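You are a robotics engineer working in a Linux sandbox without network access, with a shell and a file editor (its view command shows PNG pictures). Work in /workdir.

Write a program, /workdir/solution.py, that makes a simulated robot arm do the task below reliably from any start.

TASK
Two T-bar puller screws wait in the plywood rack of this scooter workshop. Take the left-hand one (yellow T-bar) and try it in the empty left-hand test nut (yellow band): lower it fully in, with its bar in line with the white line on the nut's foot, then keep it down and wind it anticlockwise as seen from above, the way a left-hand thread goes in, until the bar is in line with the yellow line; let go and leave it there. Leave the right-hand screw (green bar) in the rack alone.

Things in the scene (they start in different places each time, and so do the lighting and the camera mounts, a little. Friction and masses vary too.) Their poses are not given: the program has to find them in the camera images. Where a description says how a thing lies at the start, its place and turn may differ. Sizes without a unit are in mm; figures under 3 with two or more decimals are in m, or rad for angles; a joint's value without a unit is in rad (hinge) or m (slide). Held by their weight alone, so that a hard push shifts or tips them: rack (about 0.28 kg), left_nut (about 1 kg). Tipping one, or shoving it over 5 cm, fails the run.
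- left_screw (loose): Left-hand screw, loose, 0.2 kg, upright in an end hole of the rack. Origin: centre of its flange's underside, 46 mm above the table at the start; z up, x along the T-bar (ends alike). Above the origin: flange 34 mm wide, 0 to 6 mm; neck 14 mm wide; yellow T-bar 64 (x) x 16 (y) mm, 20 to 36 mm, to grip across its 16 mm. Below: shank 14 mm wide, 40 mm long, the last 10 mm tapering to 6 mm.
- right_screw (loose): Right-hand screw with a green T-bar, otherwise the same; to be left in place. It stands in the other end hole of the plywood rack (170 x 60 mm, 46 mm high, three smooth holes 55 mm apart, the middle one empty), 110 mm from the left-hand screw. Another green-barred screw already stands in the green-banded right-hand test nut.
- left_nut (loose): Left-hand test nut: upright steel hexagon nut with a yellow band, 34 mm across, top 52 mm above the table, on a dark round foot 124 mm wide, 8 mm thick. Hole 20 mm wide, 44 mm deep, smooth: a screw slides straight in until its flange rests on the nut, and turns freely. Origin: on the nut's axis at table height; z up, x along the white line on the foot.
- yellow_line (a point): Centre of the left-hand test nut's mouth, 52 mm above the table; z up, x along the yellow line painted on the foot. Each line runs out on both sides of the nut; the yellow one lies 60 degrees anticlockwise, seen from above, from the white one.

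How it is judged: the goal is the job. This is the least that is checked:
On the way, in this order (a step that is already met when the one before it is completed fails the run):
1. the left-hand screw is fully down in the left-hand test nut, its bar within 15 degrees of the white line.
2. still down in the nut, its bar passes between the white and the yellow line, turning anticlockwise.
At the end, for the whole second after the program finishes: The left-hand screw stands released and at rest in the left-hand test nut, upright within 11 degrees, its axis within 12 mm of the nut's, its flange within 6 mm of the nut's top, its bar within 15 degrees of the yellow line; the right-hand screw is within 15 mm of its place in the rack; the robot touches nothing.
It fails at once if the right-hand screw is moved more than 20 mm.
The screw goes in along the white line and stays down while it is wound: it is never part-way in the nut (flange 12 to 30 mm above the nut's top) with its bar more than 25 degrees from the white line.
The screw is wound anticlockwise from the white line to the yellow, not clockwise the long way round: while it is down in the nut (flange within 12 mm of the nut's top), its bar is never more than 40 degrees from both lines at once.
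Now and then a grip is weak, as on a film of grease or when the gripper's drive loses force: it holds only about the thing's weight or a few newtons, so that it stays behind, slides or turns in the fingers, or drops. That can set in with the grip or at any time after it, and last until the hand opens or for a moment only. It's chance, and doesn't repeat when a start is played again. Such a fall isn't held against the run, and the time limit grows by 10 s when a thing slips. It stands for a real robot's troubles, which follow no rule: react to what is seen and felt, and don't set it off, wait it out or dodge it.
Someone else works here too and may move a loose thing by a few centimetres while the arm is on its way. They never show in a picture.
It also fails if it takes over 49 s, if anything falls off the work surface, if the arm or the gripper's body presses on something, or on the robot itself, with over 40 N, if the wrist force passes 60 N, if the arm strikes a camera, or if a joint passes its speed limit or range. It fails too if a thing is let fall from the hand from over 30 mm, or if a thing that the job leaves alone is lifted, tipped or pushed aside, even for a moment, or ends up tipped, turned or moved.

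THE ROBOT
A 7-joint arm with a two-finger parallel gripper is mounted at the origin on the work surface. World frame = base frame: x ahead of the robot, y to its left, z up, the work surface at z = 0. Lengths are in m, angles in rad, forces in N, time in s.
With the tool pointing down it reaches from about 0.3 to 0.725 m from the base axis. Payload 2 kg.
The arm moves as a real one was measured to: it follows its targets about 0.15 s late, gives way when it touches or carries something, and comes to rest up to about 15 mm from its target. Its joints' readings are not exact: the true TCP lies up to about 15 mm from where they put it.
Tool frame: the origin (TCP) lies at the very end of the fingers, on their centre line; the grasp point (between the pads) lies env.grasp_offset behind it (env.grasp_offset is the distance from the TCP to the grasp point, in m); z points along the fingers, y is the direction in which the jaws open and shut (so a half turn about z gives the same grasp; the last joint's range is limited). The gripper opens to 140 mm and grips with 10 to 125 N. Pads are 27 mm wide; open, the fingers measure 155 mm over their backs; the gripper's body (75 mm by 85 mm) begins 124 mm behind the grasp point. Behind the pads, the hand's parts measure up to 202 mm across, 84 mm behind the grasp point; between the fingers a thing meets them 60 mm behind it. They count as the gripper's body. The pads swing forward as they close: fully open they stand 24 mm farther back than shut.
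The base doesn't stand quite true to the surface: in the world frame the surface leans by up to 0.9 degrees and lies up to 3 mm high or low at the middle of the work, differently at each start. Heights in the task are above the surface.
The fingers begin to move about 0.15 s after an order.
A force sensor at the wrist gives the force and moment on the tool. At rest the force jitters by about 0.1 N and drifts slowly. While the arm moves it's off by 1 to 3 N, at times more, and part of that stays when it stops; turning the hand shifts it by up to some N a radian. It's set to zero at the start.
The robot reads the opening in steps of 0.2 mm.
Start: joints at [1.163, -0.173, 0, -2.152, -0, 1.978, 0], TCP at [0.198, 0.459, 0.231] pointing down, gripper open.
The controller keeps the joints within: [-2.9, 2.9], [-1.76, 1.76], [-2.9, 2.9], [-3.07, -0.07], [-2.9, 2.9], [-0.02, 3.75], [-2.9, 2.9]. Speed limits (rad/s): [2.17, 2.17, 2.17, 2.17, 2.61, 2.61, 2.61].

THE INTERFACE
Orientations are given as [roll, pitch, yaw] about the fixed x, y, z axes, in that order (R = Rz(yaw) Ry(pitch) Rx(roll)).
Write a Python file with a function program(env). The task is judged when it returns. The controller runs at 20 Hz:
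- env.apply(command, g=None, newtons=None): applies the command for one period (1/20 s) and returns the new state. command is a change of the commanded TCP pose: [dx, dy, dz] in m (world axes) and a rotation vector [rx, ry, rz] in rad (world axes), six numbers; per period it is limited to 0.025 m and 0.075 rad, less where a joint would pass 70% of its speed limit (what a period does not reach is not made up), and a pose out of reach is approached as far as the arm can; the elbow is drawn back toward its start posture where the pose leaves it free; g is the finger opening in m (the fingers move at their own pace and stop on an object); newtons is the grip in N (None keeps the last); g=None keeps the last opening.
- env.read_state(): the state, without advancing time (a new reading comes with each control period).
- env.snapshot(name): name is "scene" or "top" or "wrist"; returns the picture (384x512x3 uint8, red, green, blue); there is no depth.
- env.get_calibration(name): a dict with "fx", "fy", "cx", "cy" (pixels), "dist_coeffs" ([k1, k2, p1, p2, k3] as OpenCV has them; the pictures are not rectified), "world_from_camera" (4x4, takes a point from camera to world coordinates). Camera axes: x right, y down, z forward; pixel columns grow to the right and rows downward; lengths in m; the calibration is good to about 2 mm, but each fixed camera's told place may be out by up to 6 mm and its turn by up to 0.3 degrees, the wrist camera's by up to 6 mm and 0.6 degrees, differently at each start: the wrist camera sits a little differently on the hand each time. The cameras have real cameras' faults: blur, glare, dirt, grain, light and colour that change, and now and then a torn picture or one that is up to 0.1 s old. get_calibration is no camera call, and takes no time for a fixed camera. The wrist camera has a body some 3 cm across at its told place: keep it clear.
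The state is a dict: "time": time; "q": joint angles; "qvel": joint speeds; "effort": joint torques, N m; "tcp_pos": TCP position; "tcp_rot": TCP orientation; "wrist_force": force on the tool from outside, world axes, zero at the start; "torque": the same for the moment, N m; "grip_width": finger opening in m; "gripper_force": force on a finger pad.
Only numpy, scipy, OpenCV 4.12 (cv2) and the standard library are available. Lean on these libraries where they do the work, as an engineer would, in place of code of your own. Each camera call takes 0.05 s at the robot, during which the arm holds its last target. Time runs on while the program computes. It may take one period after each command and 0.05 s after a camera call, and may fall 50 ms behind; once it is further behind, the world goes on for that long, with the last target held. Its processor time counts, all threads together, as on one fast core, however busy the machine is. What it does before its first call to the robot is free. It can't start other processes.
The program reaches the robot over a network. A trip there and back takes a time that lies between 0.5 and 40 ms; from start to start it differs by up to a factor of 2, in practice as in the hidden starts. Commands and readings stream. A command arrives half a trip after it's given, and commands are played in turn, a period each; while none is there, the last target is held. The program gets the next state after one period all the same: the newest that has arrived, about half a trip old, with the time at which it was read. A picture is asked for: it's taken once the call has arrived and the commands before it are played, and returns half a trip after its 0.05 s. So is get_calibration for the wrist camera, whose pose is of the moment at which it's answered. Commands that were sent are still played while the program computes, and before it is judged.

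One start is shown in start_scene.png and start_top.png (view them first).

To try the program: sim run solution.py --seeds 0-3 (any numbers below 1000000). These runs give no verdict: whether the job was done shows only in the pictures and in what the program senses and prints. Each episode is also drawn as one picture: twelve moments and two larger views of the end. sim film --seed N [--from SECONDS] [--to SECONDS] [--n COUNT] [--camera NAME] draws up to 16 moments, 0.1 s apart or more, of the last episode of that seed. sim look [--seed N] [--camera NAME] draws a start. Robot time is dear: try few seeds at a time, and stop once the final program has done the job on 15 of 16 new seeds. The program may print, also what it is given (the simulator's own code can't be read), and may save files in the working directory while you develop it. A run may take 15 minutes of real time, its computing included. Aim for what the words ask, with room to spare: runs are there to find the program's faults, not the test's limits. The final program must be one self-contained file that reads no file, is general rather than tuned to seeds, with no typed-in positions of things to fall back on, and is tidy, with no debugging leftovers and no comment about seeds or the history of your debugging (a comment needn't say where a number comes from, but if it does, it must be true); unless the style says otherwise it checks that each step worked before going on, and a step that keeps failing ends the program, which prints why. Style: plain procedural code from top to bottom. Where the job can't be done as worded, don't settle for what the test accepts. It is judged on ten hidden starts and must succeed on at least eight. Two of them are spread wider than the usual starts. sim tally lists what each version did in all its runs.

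```bash
cd /workdir; ls -la; sim --help; nproc; python3 --version
```

View /workdir/start_scene.png

View /workdir/start_top.png

```text
total 476
drwxr-xr-x  3 agent agent   4096 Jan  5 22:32 .
drwxr-xr-x 23 root  root    4096 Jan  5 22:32 ..
drwxr-xr-x  2 agent agent   4096 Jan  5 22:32 pics
-rw-r--r--  1 agent agent 258151 Jan  1  1970 start_scene.png
-rw-r--r--  1 agent agent 212897 Jan  1  1970 start_top.png
usage: sim [-h] {run,look,film,tally} ...

positional arguments:
  {run,look,film,tally}

options:
  -h, --help            show this help message and exit
4
Python 3.13.15
```

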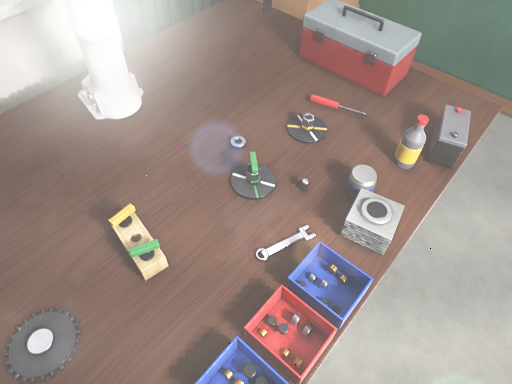

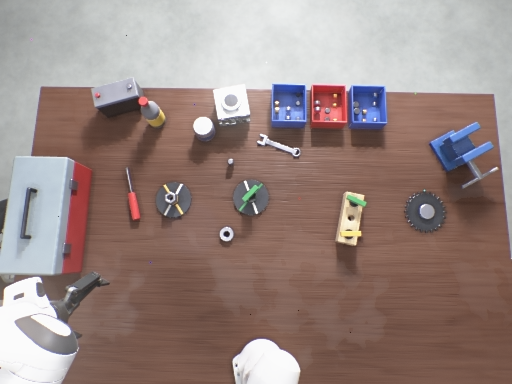

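```bash
cd /workdir; for c in run look film tally; do sim $c --help; done; ls pics; sim look --seed 1 --camera wrist; sim look --seed 1; python3 -c "import cv2, scipy, numpy; print(cv2.__version__)"; python3 -c "import matplotlib"
```

```text
usage: sim run [-h] [--seeds SEEDS] [--film] program

positional arguments:
  program

options:
  -h, --help     show this help message and exit
  --seeds SEEDS
  --film
usage: sim look [-h] [--seed SEED] [--camera CAMERA]

options:
  -h, --help       show this help message and exit
  --seed SEED
  --camera CAMERA
usage: sim film [-h] [--seed SEED] [--from START] [--to STOP] [--n N]
                [--camera CAMERA]

options:
  -h, --help       show this help message and exit
  --seed SEED
  --from START
  --to STOP
  --n N
  --camera CAMERA
usage: sim tally [-h] [program]

positional arguments:
  program

options:
  -h, --help  show this help message and exit
picture: /workdir/pics/look_1.png
picture: /workdir/pics/look_2.png
4.12.0
Traceback (most recent call last):
  File "<string>", line 1, in <module>
    import matplotlib
ModuleNotFoundError: No module named 'matplotlib'
```

View /workdir/pics/look_1.png

View /workdir/pics/look_2.png

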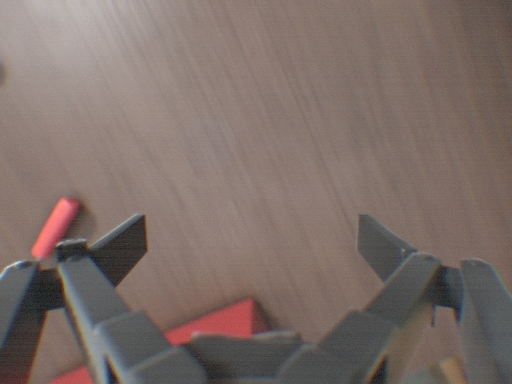

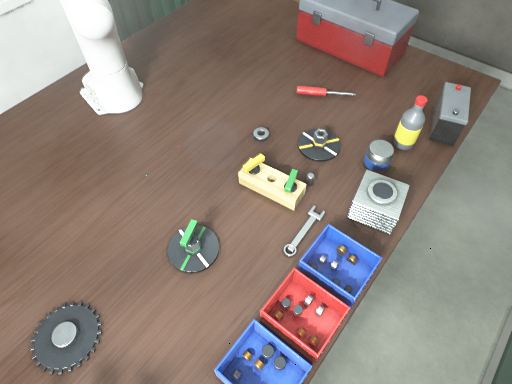

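```bash
cd /workdir; mkdir -p data; cat > grab.py <<'E'
import numpy as np, pickle, time, os
def program(env):
    s=env.read_state()
    d={'s':s}
    for n in ('top','scene','wrist'):
        d[n]=[env.snapshot(n) for _ in range(3 if n!='wrist' else 1)]; d[n+'_c']=env.get_calibration(n)
    k=0
    while True:
        try:
            f=open(f'data/start{k}.pkl','xb'); break
        except FileExistsError: k+=1
    pickle.dump(d,f); f.close()
    np.set_printoptions(precision=4,suppress=True)
    print(k)
    if k<2:
        print(s, env.grasp_offset, [a for a in dir(env) if not a.startswith('_')])
        for n in ('top','scene','wrist'): print(n,d[n+'_c'])
E
time sim run grab.py --seeds 0-11
```

```text
seed 0: ran (1.85 s)
  peaks (forces smoothed over 0.04 s; joint_speed as a share of its limit): {'wrist_N': 0.08, 'joint_speed': 0.0}
  printed:
    3
seed 1: ran (1.93 s)
  peaks (forces smoothed over 0.04 s; joint_speed as a share of its limit): {'wrist_N': 0.04, 'joint_speed': 0.0}
  printed:
    0
    {'time': 0.0, 'q': array([ 1.163 , -0.1709,  0.    , -2.1518,  0.    ,  1.9785, -0.    ]), 'qvel': array([-0.0021, -0.0001,  0.0023,  0.0022,  0.0015,  0.0024,  0.0009]), 'effort': array([ -0.3106, -26.225 ,  -0.4876,  24.2934,   0.6332,   2.6358,
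            -0.0555]), 'tcp_pos': array([0.1982, 0.4588, 0.2299]), 'tcp_rot': array([3.1416, 0.0025, 1.163 ]), 'wrist_force': array([0., 0., 0.]), 'torque': array([ 0.0039, -0.0089,  0.0026]), 'gripper_force': 0.0, 'grip_width': 0.139995} 0.0188 ['PlanningError', 'apply', 'get_calibration', 'grasp_offset', 'read_state', 'snapshot']
    top {'fx': 347.904, 'fy': 347.456, 'cx': 258.196, 'cy': 191.476, 'dist_coeffs': array([-0.0541,  0.0611, -0.001 , -0.0001, -0.0206]), 'world_from_camera': array([[ 0.0145, -0.9857,  0.1678,  0.3637],
           [-0.9995, -0.0189, -0.0247,  0.0201],
           [ 0.0275, -0.1673, -0.9855,  1.184 ],
           [ 0.    ,  0.    ,  0.    ,  1.    ]])}
    scene {'fx': 391.672, 'fy': 391.672, 'cx': 253.02800000000002, 'cy': 173.652, 'dist_coeffs': array([0., 0., 0., 0., 0.]), 'world_from_camera': array([[ 0.7806,  0.4823, -0.3977,  0.9764],
           [ 0.6247, -0.6238,  0.4697, -0.4887],
           [-0.0216, -0.6151, -0.7882,  0.8546],
           [ 0.    ,  0.    ,  0.    ,  1.    ]])}
    wrist {'fx': 313.336, 'fy': 312.96000000000004, 'cx': 255.58, 'cy': 191.18800000000002, 'dist_coeffs': array([-0.054 ,  0.0618,  0.    ,  0.0007, -0.0205]), 'world_from_camera': array([[-0.918 ,  0.389 ,  0.0771,  0.1726],
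           [ 0.3966,  0.9004,  0.1791,  0.3982],
           [ 0.0003,  0.195 , -0.9808,  0.4533],
           [ 0.    ,  0.    ,  0.    ,  1.    ]])}
seed 2: ran (1.87 s)
  peaks (forces smoothed over 0.04 s; joint_speed as a share of its limit): {'wrist_N': 0.05, 'joint_speed': 0.0}
  printed:
    2
seed 3: ran (1.83 s)
  peaks (forces smoothed over 0.04 s; joint_speed as a share of its limit): {'wrist_N': 0.04, 'joint_speed': 0.0}
  printed:
    1
    {'time': 0.0, 'q': array([ 1.163 , -0.1709, -0.    , -2.1518,  0.    ,  1.9784,  0.    ]), 'qvel': array([ 0.0002,  0.0011, -0.0005, -0.0009,  0.    , -0.001 , -0.0002]), 'effort': array([  0.3137, -26.6696,   0.2218,  24.1902,   0.6494,   2.599 ,
            -0.0569]), 'tcp_pos': array([0.1982, 0.4588, 0.2299]), 'tcp_rot': array([-3.1416,  0.0025,  1.163 ]), 'wrist_force': array([0., 0., 0.]), 'torque': array([-0.0026, -0.0036, -0.0055]), 'gripper_force': 0.0, 'grip_width': 0.139995} 0.0188 ['PlanningError', 'apply', 'get_calibration', 'grasp_offset', 'read_state', 'snapshot']
    top {'fx': 347.904, 'fy': 347.456, 'cx': 258.196, 'cy': 191.476, 'dist_coeffs': array([-0.0541,  0.0611, -0.001 , -0.0001, -0.0206]), 'world_from_camera': array([[ 0.0149, -0.9887,  0.1489,  0.3576],
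           [-0.9999, -0.0135,  0.0104, -0.0183],
           [-0.0083, -0.1491, -0.9888,  1.2106],
           [ 0.    ,  0.    ,  0.    ,  1.    ]])}
    scene {'fx': 391.672, 'fy': 391.672, 'cx': 253.02800000000002, 'cy': 173.652, 'dist_coeffs': array([0., 0., 0., 0., 0.]), 'world_from_camera': array([[ 0.7592,  0.5134, -0.4   ,  0.9584],
           [ 0.6508, -0.5878,  0.4807, -0.4878],
           [ 0.0117, -0.6252, -0.7803,  0.8559],
           [ 0.    ,  0.    ,  0.    ,  1.    ]])}
    wrist {'fx': 313.336, 'fy': 312.96000000000004, 'cx': 255.58, 'cy': 191.18800000000002, 'dist_coeffs': array([-0.054 ,  0.0618,  0.    ,  0.0007, -0.0205]), 'world_from_camera': array([[-0.918 ,  0.389 ,  0.0771,  0.1727],
           [ 0.3966,  0.9003,  0.1791,  0.3982],
           [ 0.0003,  0.195 , -0.9808,  0.4533],
           [ 0.    ,  0.    ,  0.    ,  1.    ]])}
seed 4: ran (1.84 s)
  peaks (forces smoothed over 0.04 s; joint_speed as a share of its limit): {'wrist_N': 0.05, 'joint_speed': 0.0}
  printed:
    4
seed 5: ran (1.82 s)
  peaks (forces smoothed over 0.04 s; joint_speed as a share of its limit): {'wrist_N': 0.04, 'joint_speed': 0.0}
  printed:
    7
seed 6: ran (1.95 s)
  peaks (forces smoothed over 0.04 s; joint_speed as a share of its limit): {'wrist_N': 0.05, 'joint_speed': 0.0}
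  printed:
    5
seed 7: ran (1.93 s)
  peaks (forces smoothed over 0.04 s; joint_speed as a share of its limit): {'wrist_N': 0.04, 'joint_speed': 0.0}
  printed:
    6
seed 8: ran (1.96 s)
  peaks (forces smoothed over 0.04 s; joint_speed as a share of its limit): {'wrist_N': 0.06, 'joint_speed': 0.0}
  printed:
    9
seed 9: ran (1.87 s)
  peaks (forces smoothed over 0.04 s; joint_speed as a share of its limit): {'wrist_N': 0.05, 'joint_speed': 0.0}
  printed:
    8
seed 10: ran (1.89 s)
  peaks (forces smoothed over 0.04 s; joint_speed as a share of its limit): {'wrist_N': 0.07, 'joint_speed': 0.0}
  printed:
    10
seed 11: ran (1.83 s)
  peaks (forces smoothed over 0.04 s; joint_speed as a share of its limit): {'wrist_N': 0.05, 'joint_speed': 0.0}
  printed:
    11
12 run

real	0m17.174s
user	0m0.022s
sys	0m0.000s
```

```bash
cd /workdir; cat > m.py <<'E'
import pickle,cv2,numpy as np
D=[pickle.load(open(f'data/start{k}.pkl','rb')) for k in range(12)]
for n in('top','scene'):
    im=np.vstack([np.hstack([d[n][0] for d in D[i:i+3]]) for i in range(0,12,3)])
    cv2.imwrite(f'pics/m_{n}.png',im[...,::-1])
E
python3 m.py
```

View /workdir/pics/m_top.png

View /workdir/pics/m_scene.png

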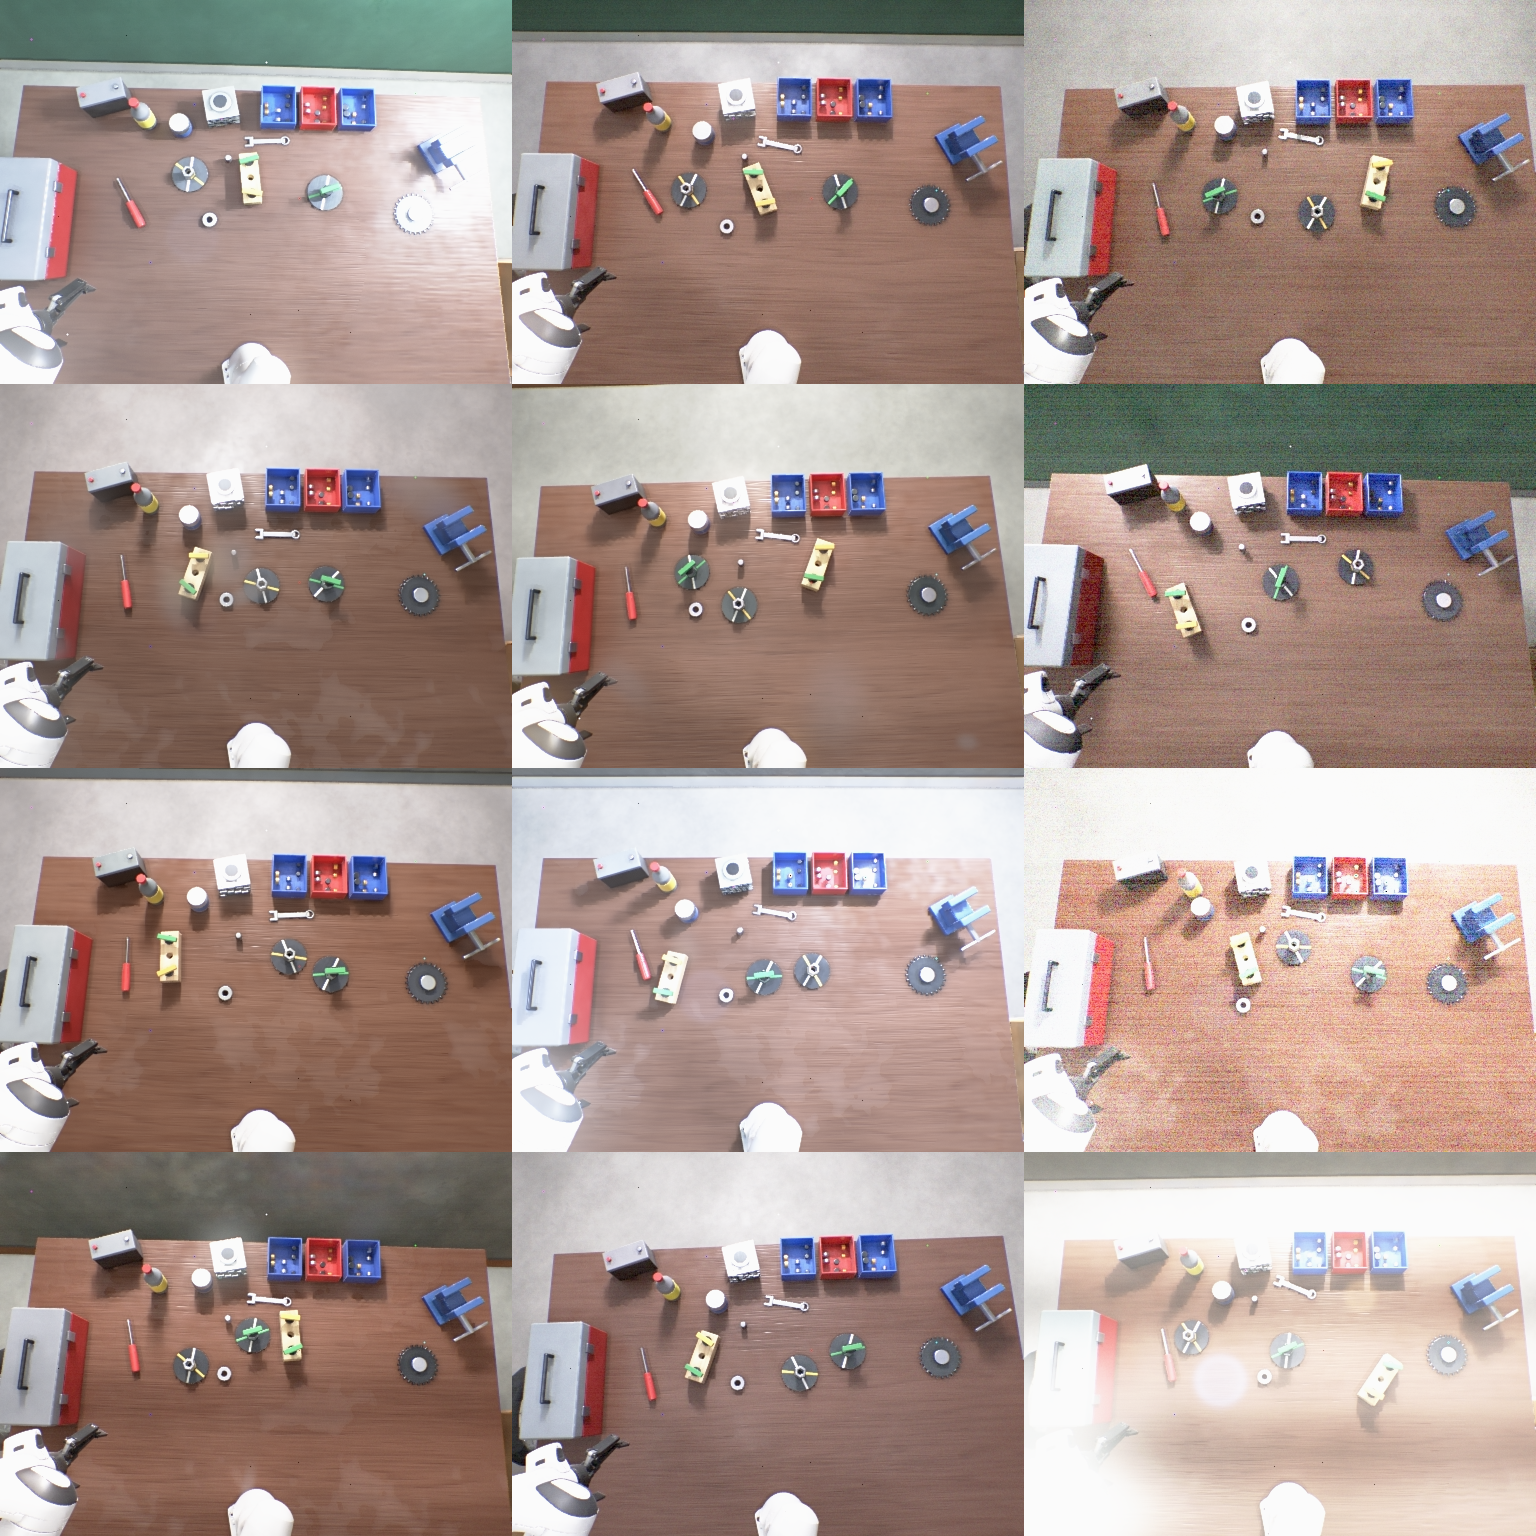

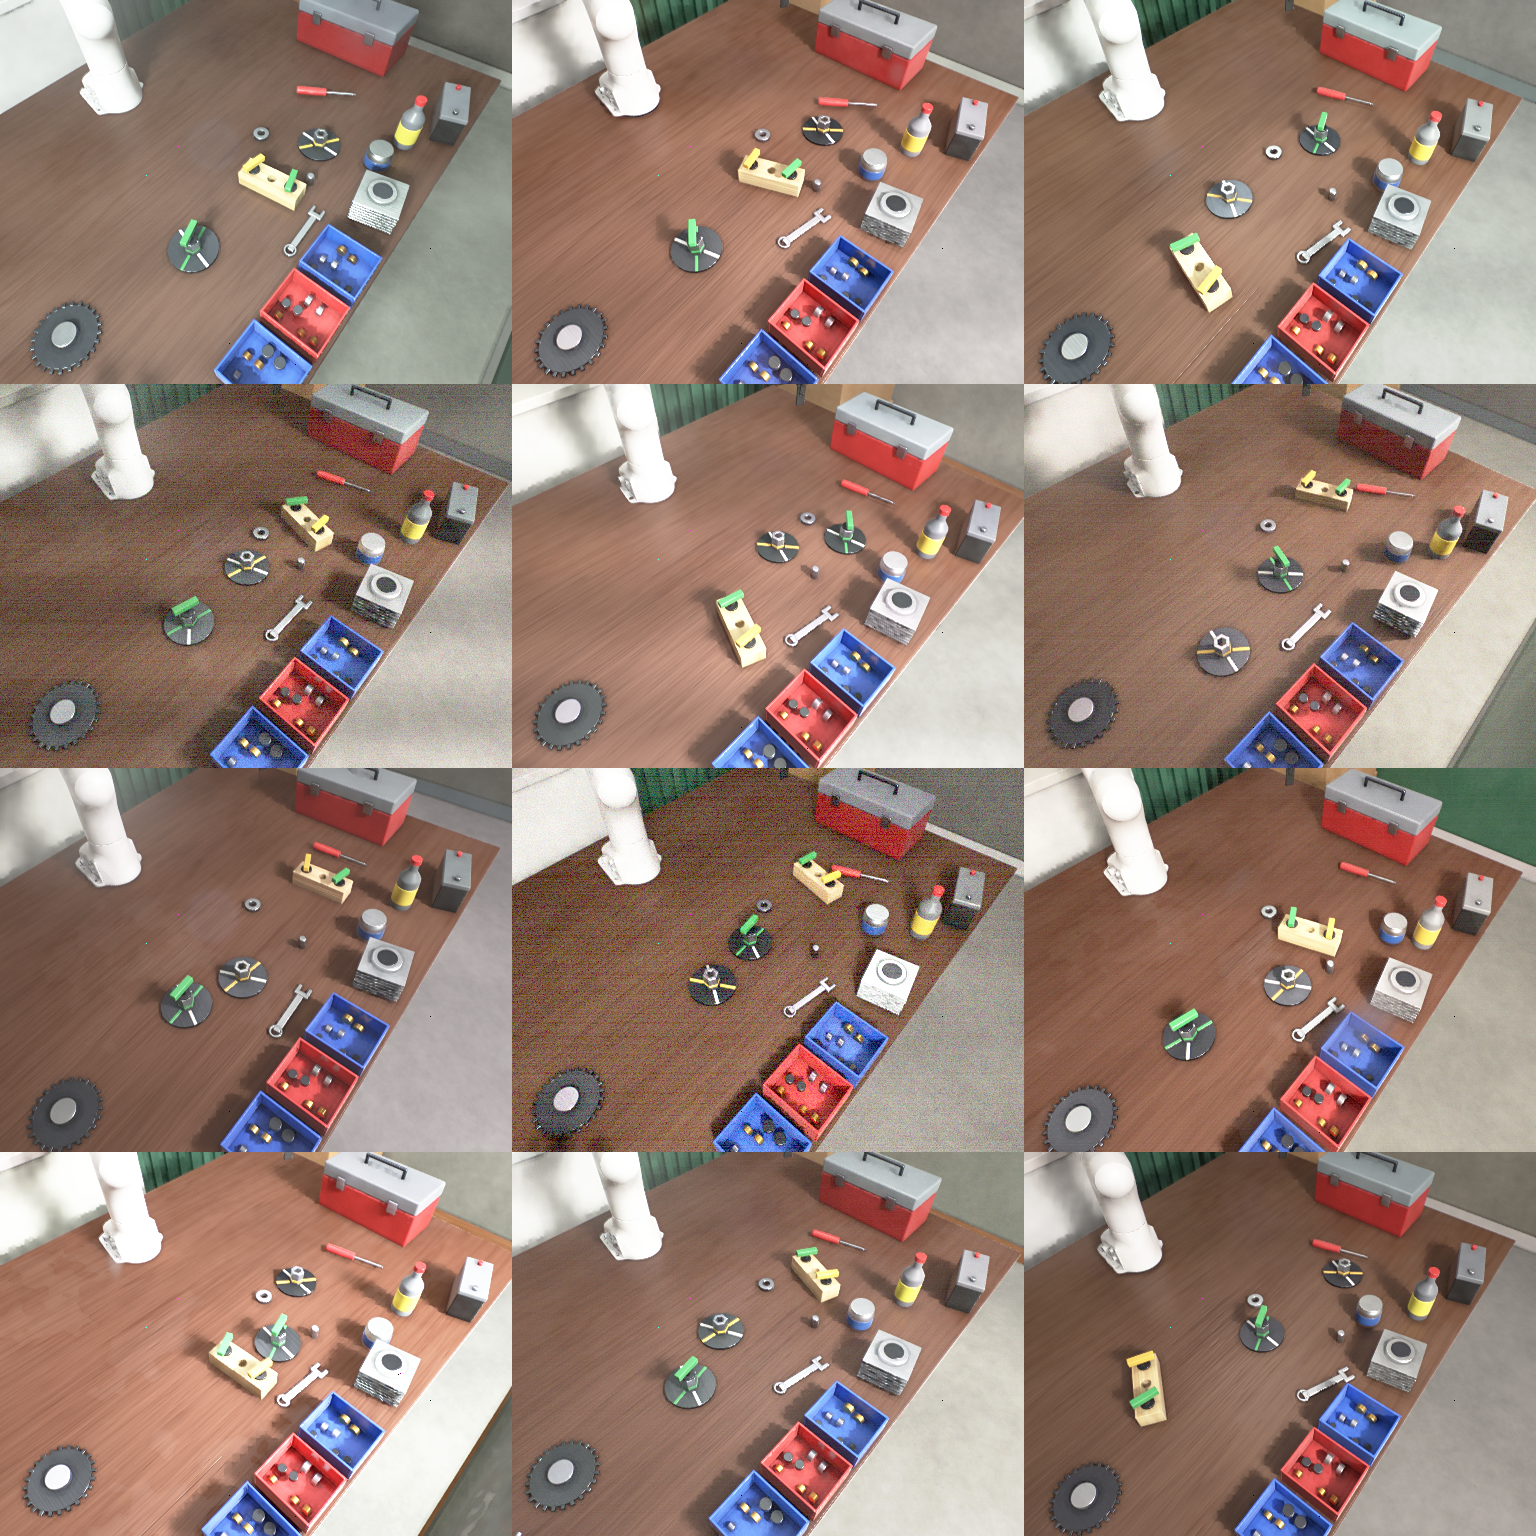

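```bash
cd /workdir; cat > c.py <<'E'
import pickle,cv2,numpy as np,time
cv2.setNumThreads(1)
def project(cal,pts):
    T=cal['world_from_camera']; p=(pts-T[:3,3])@T[:3,:3]
    x=p[...,0]/p[...,2]; y=p[...,1]/p[...,2]
    k1,k2,p1,p2,k3=cal['dist_coeffs']; r=np.minimum(x*x+y*y,1.5)
    g=1+r*(k1+r*(k2+r*k3))
    return np.stack([cal['fx']*(x*g+2*p1*x*y+p2*(r+2*x*x))+cal['cx'],cal['fy']*(y*g+p1*(r+2*y*y)+2*p2*x*y)+cal['cy']],-1)
def rectify(im,cal,xs,ys,z):
    X,Y=np.meshgrid(xs,ys)
    uv=project(cal,np.stack([X,Y,np.full_like(X,z)],-1)).astype(np.float32)
    return cv2.remap(im,uv,None,cv2.INTER_LINEAR,borderMode=cv2.BORDER_REPLICATE)
if __name__=='__main__':
  D=[pickle.load(open(f'data/start{k}.pkl','rb')) for k in range(12)]
  xs=np.arange(.35,.72,.002);ys=np.arange(-.45,.45,.002)
  rows=[]
  for d in [D[k] for k in (0,2,5,7,8,11)]:
    r=[]
    for n in('top','scene'):
        im=np.median(d[n],0).astype(np.float32)
        R=rectify(im,d[n+'_c'],xs,ys,.008).transpose(1,0,2)
        r.append(R)
        Y=(2*R[...,1]-R[...,0]-R[...,2])
        r.append(np.repeat(Y[...,None]*2+60,3,2))
    rows.append(np.hstack(r))
  cv2.imwrite('pics/t.png',np.vstack(rows)[...,::-1].clip(0,255).astype(np.uint8))
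E
python3 c.py
```

View /workdir/pics/t.png

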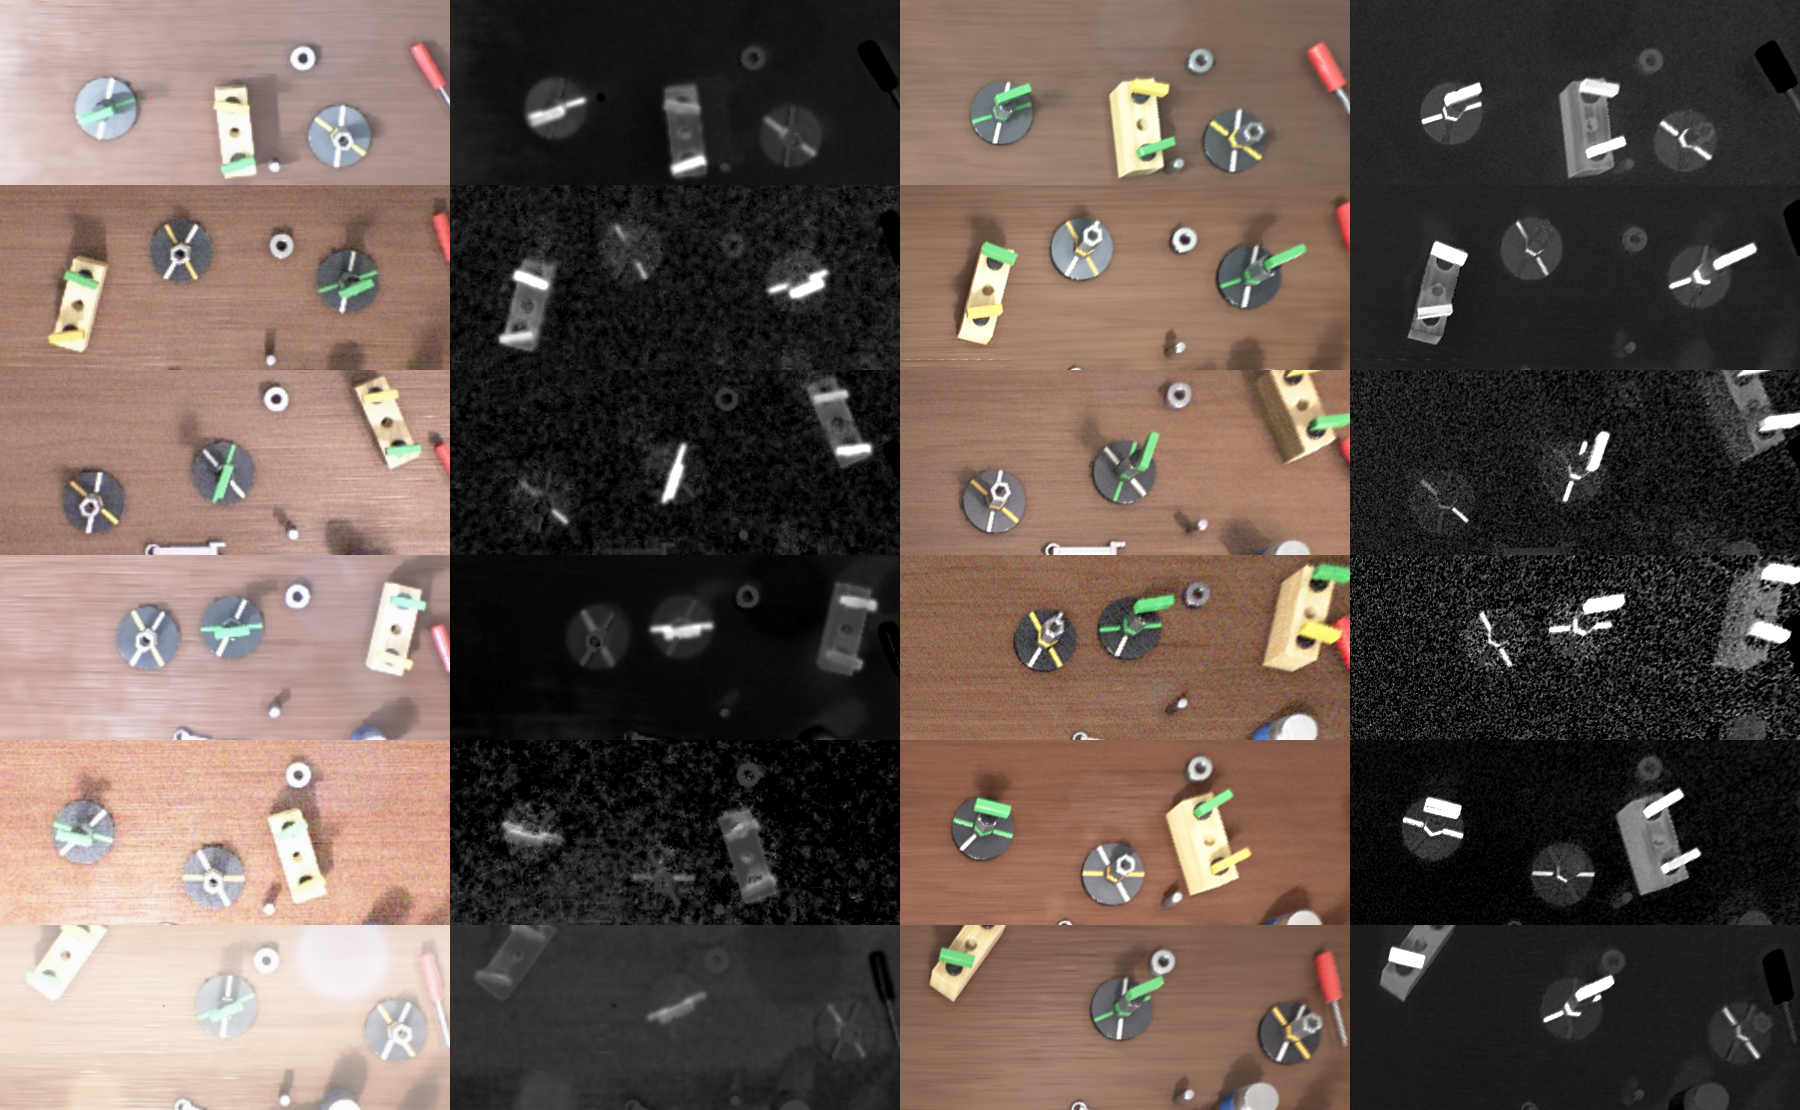

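```bash
cd /workdir; cat > c2.py <<'E'
from c import *
CELL=.004
XS=np.arange(.16,.86,CELL);YS=np.arange(-.66,.66,CELL)
OPP=np.array([[.2,.2,.2],[1,-1,0],[.5,.5,-1]],np.float32)
TABLE,DARK,WHITE,YELLOW,GREEN,PLY=(135,100,88),(80,82,86),(225,225,225),(225,195,80),(80,190,105),(235,210,155)
def stamp(half,a):
    g=np.arange(-half*2,half*2+1)*CELL/2
    X,Y=np.meshgrid(g,g)
    return X*np.cos(a)+Y*np.sin(a),Y*np.cos(a)-X*np.sin(a)
def corr(view,t):
    t=cv2.GaussianBlur(t.astype(np.float32),(0,0),1.3)[::2,::2]@OPP.T
    h=t.shape[0]//2
    return np.pad(cv2.matchTemplate(view,t,cv2.TM_CCOEFF_NORMED),h)
def plan(views,z): return [rectify(cv2.GaussianBlur(im,(0,0),.7),c,XS,YS,z)@OPP.T for im,c in views]
def find_nut(views):
    P=plan(views,.008);S=[];A=np.radians(np.arange(0,180,10))
    for a in A:
        u,v=stamp(18,a);r=np.hypot(u,v);w=stamp(18,a+np.pi/3)[1]
        t=np.full(u.shape+(3,),TABLE);t[r<.062]=DARK;t[(r<.06)&(abs(v)<.004)]=WHITE;t[(r<.06)&(abs(w)<.004)]=YELLOW;t[r<.018]=(140,135,120)
        S.append(np.mean([corr(p,t) for p in P],0))
    S=np.array(S);k,i,j=np.unravel_index(S.argmax(),S.shape);b=S[k,i,j]
    S[:,max(i-12,0):i+12,max(j-12,0):j+12]=0
    return XS[j],YS[i],np.degrees(A[k]),b,S.max()
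def find_rack(views):
    P=plan(views,.076);bars={}
    for name,col in(('y',YELLOW),('g',GREEN)):
        S=[]
        for a in np.radians(np.arange(0,180,15)):
            u,v=stamp(10,a);t=np.full(u.shape+(3,),(160,135,110));t[(abs(u)<.033)&(abs(v)<.009)]=col
            S.append(np.mean([corr(p,t) for p in P],0))
        bars[name]=np.array(S)
    y,g=[cv2.dilate(bars[n].max(0),np.ones((3,3))) for n in 'yg']
    P=plan(views,.046);S=[];A=np.radians(np.arange(0,360,10));R=[]
    for a in A[:18]:
        u,v=stamp(24,a);t=np.full(u.shape+(3,),TABLE);t[(abs(u)<.085)&(abs(v)<.03)]=PLY;t[np.hypot(abs(u)-.055,v)<.017]=(130,140,90);t[np.hypot(u,v)<.01]=TABLE
        R.append(np.mean([corr(p,t) for p in P],0))
    for k,a in enumerate(A):
        s=np.round(np.array([np.sin(a),np.cos(a)])*.055/CELL).astype(int)
        S.append((y+np.roll(R[k%18],-s,(0,1))+np.roll(g,-2*s,(0,1)))/3)
    S=np.array(S);k,i,j=np.unravel_index(S.argmax(),S.shape);b=S[k,i,j]
    S[:,max(i-8,0):i+8,max(j-8,0):j+8]=0
    return XS[j],YS[i],np.degrees(A[k]),bars['y'][:,i-1:i+2,j-1:j+2].max((1,2)).argmax()*15,b,S.max()
if __name__=='__main__':
  np.set_printoptions(precision=3,suppress=True,linewidth=200)
  for k in range(12):
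    d=pickle.load(open(f'data/start{k}.pkl','rb'))
    V=[(np.median(d[n],0).astype(np.float32),d[n+'_c']) for n in('top','scene')]
    t=time.time();print(k,np.array(find_nut(V)),np.array(find_rack(V)),time.time()-t)
E
python3 c2.py
```

```text
0 [  0.628   0.224 170.      0.596   0.465] [ 0.556  0.008 10.    90.     0.479  0.398] 0.8237380981445312
1 [  0.544   0.284 160.      0.772   0.558] [  0.496   0.012  20.    105.      0.605   0.475] 0.7869625091552734
2 [  0.48   -0.088 150.      0.748   0.514] [  0.636  -0.292 170.     90.      0.558   0.418] 0.7849843502044678
3 [ 0.524 -0.008 20.     0.643  0.472] [  0.616   0.2   160.     90.      0.525   0.427] 0.7747251987457275
4 [  0.476   0.104 160.      0.729   0.524] [  0.66   -0.192 160.     90.      0.526   0.385] 0.7701513767242432
5 [  0.612  -0.264 170.      0.761   0.504] [  0.396   0.296  20.    105.      0.547   0.444] 0.7687008380889893
6 [ 0.58  -0.084 20.     0.756  0.509] [  0.508   0.328   0.    120.      0.598   0.466] 0.7743775844573975
7 [  0.516  -0.16  150.      0.764   0.527] [  0.548   0.32  170.     75.      0.439   0.384] 0.7608232498168945
8 [ 0.62  -0.024 30.     0.695  0.545] [  0.62    0.156 200.    120.      0.376   0.319] 0.7776052951812744
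9 [  0.484   0.236 170.      0.676   0.543] [  0.648  -0.1   190.     75.      0.469   0.352] 0.8027124404907227
10 [ 0.46  -0.068 20.     0.755  0.499] [  0.576   0.248 160.     60.      0.552   0.425] 0.7641799449920654
11 [  0.564   0.336 150.      0.595   0.501] [  0.368  -0.28  320.     60.      0.428   0.293] 0.7733514308929443
```

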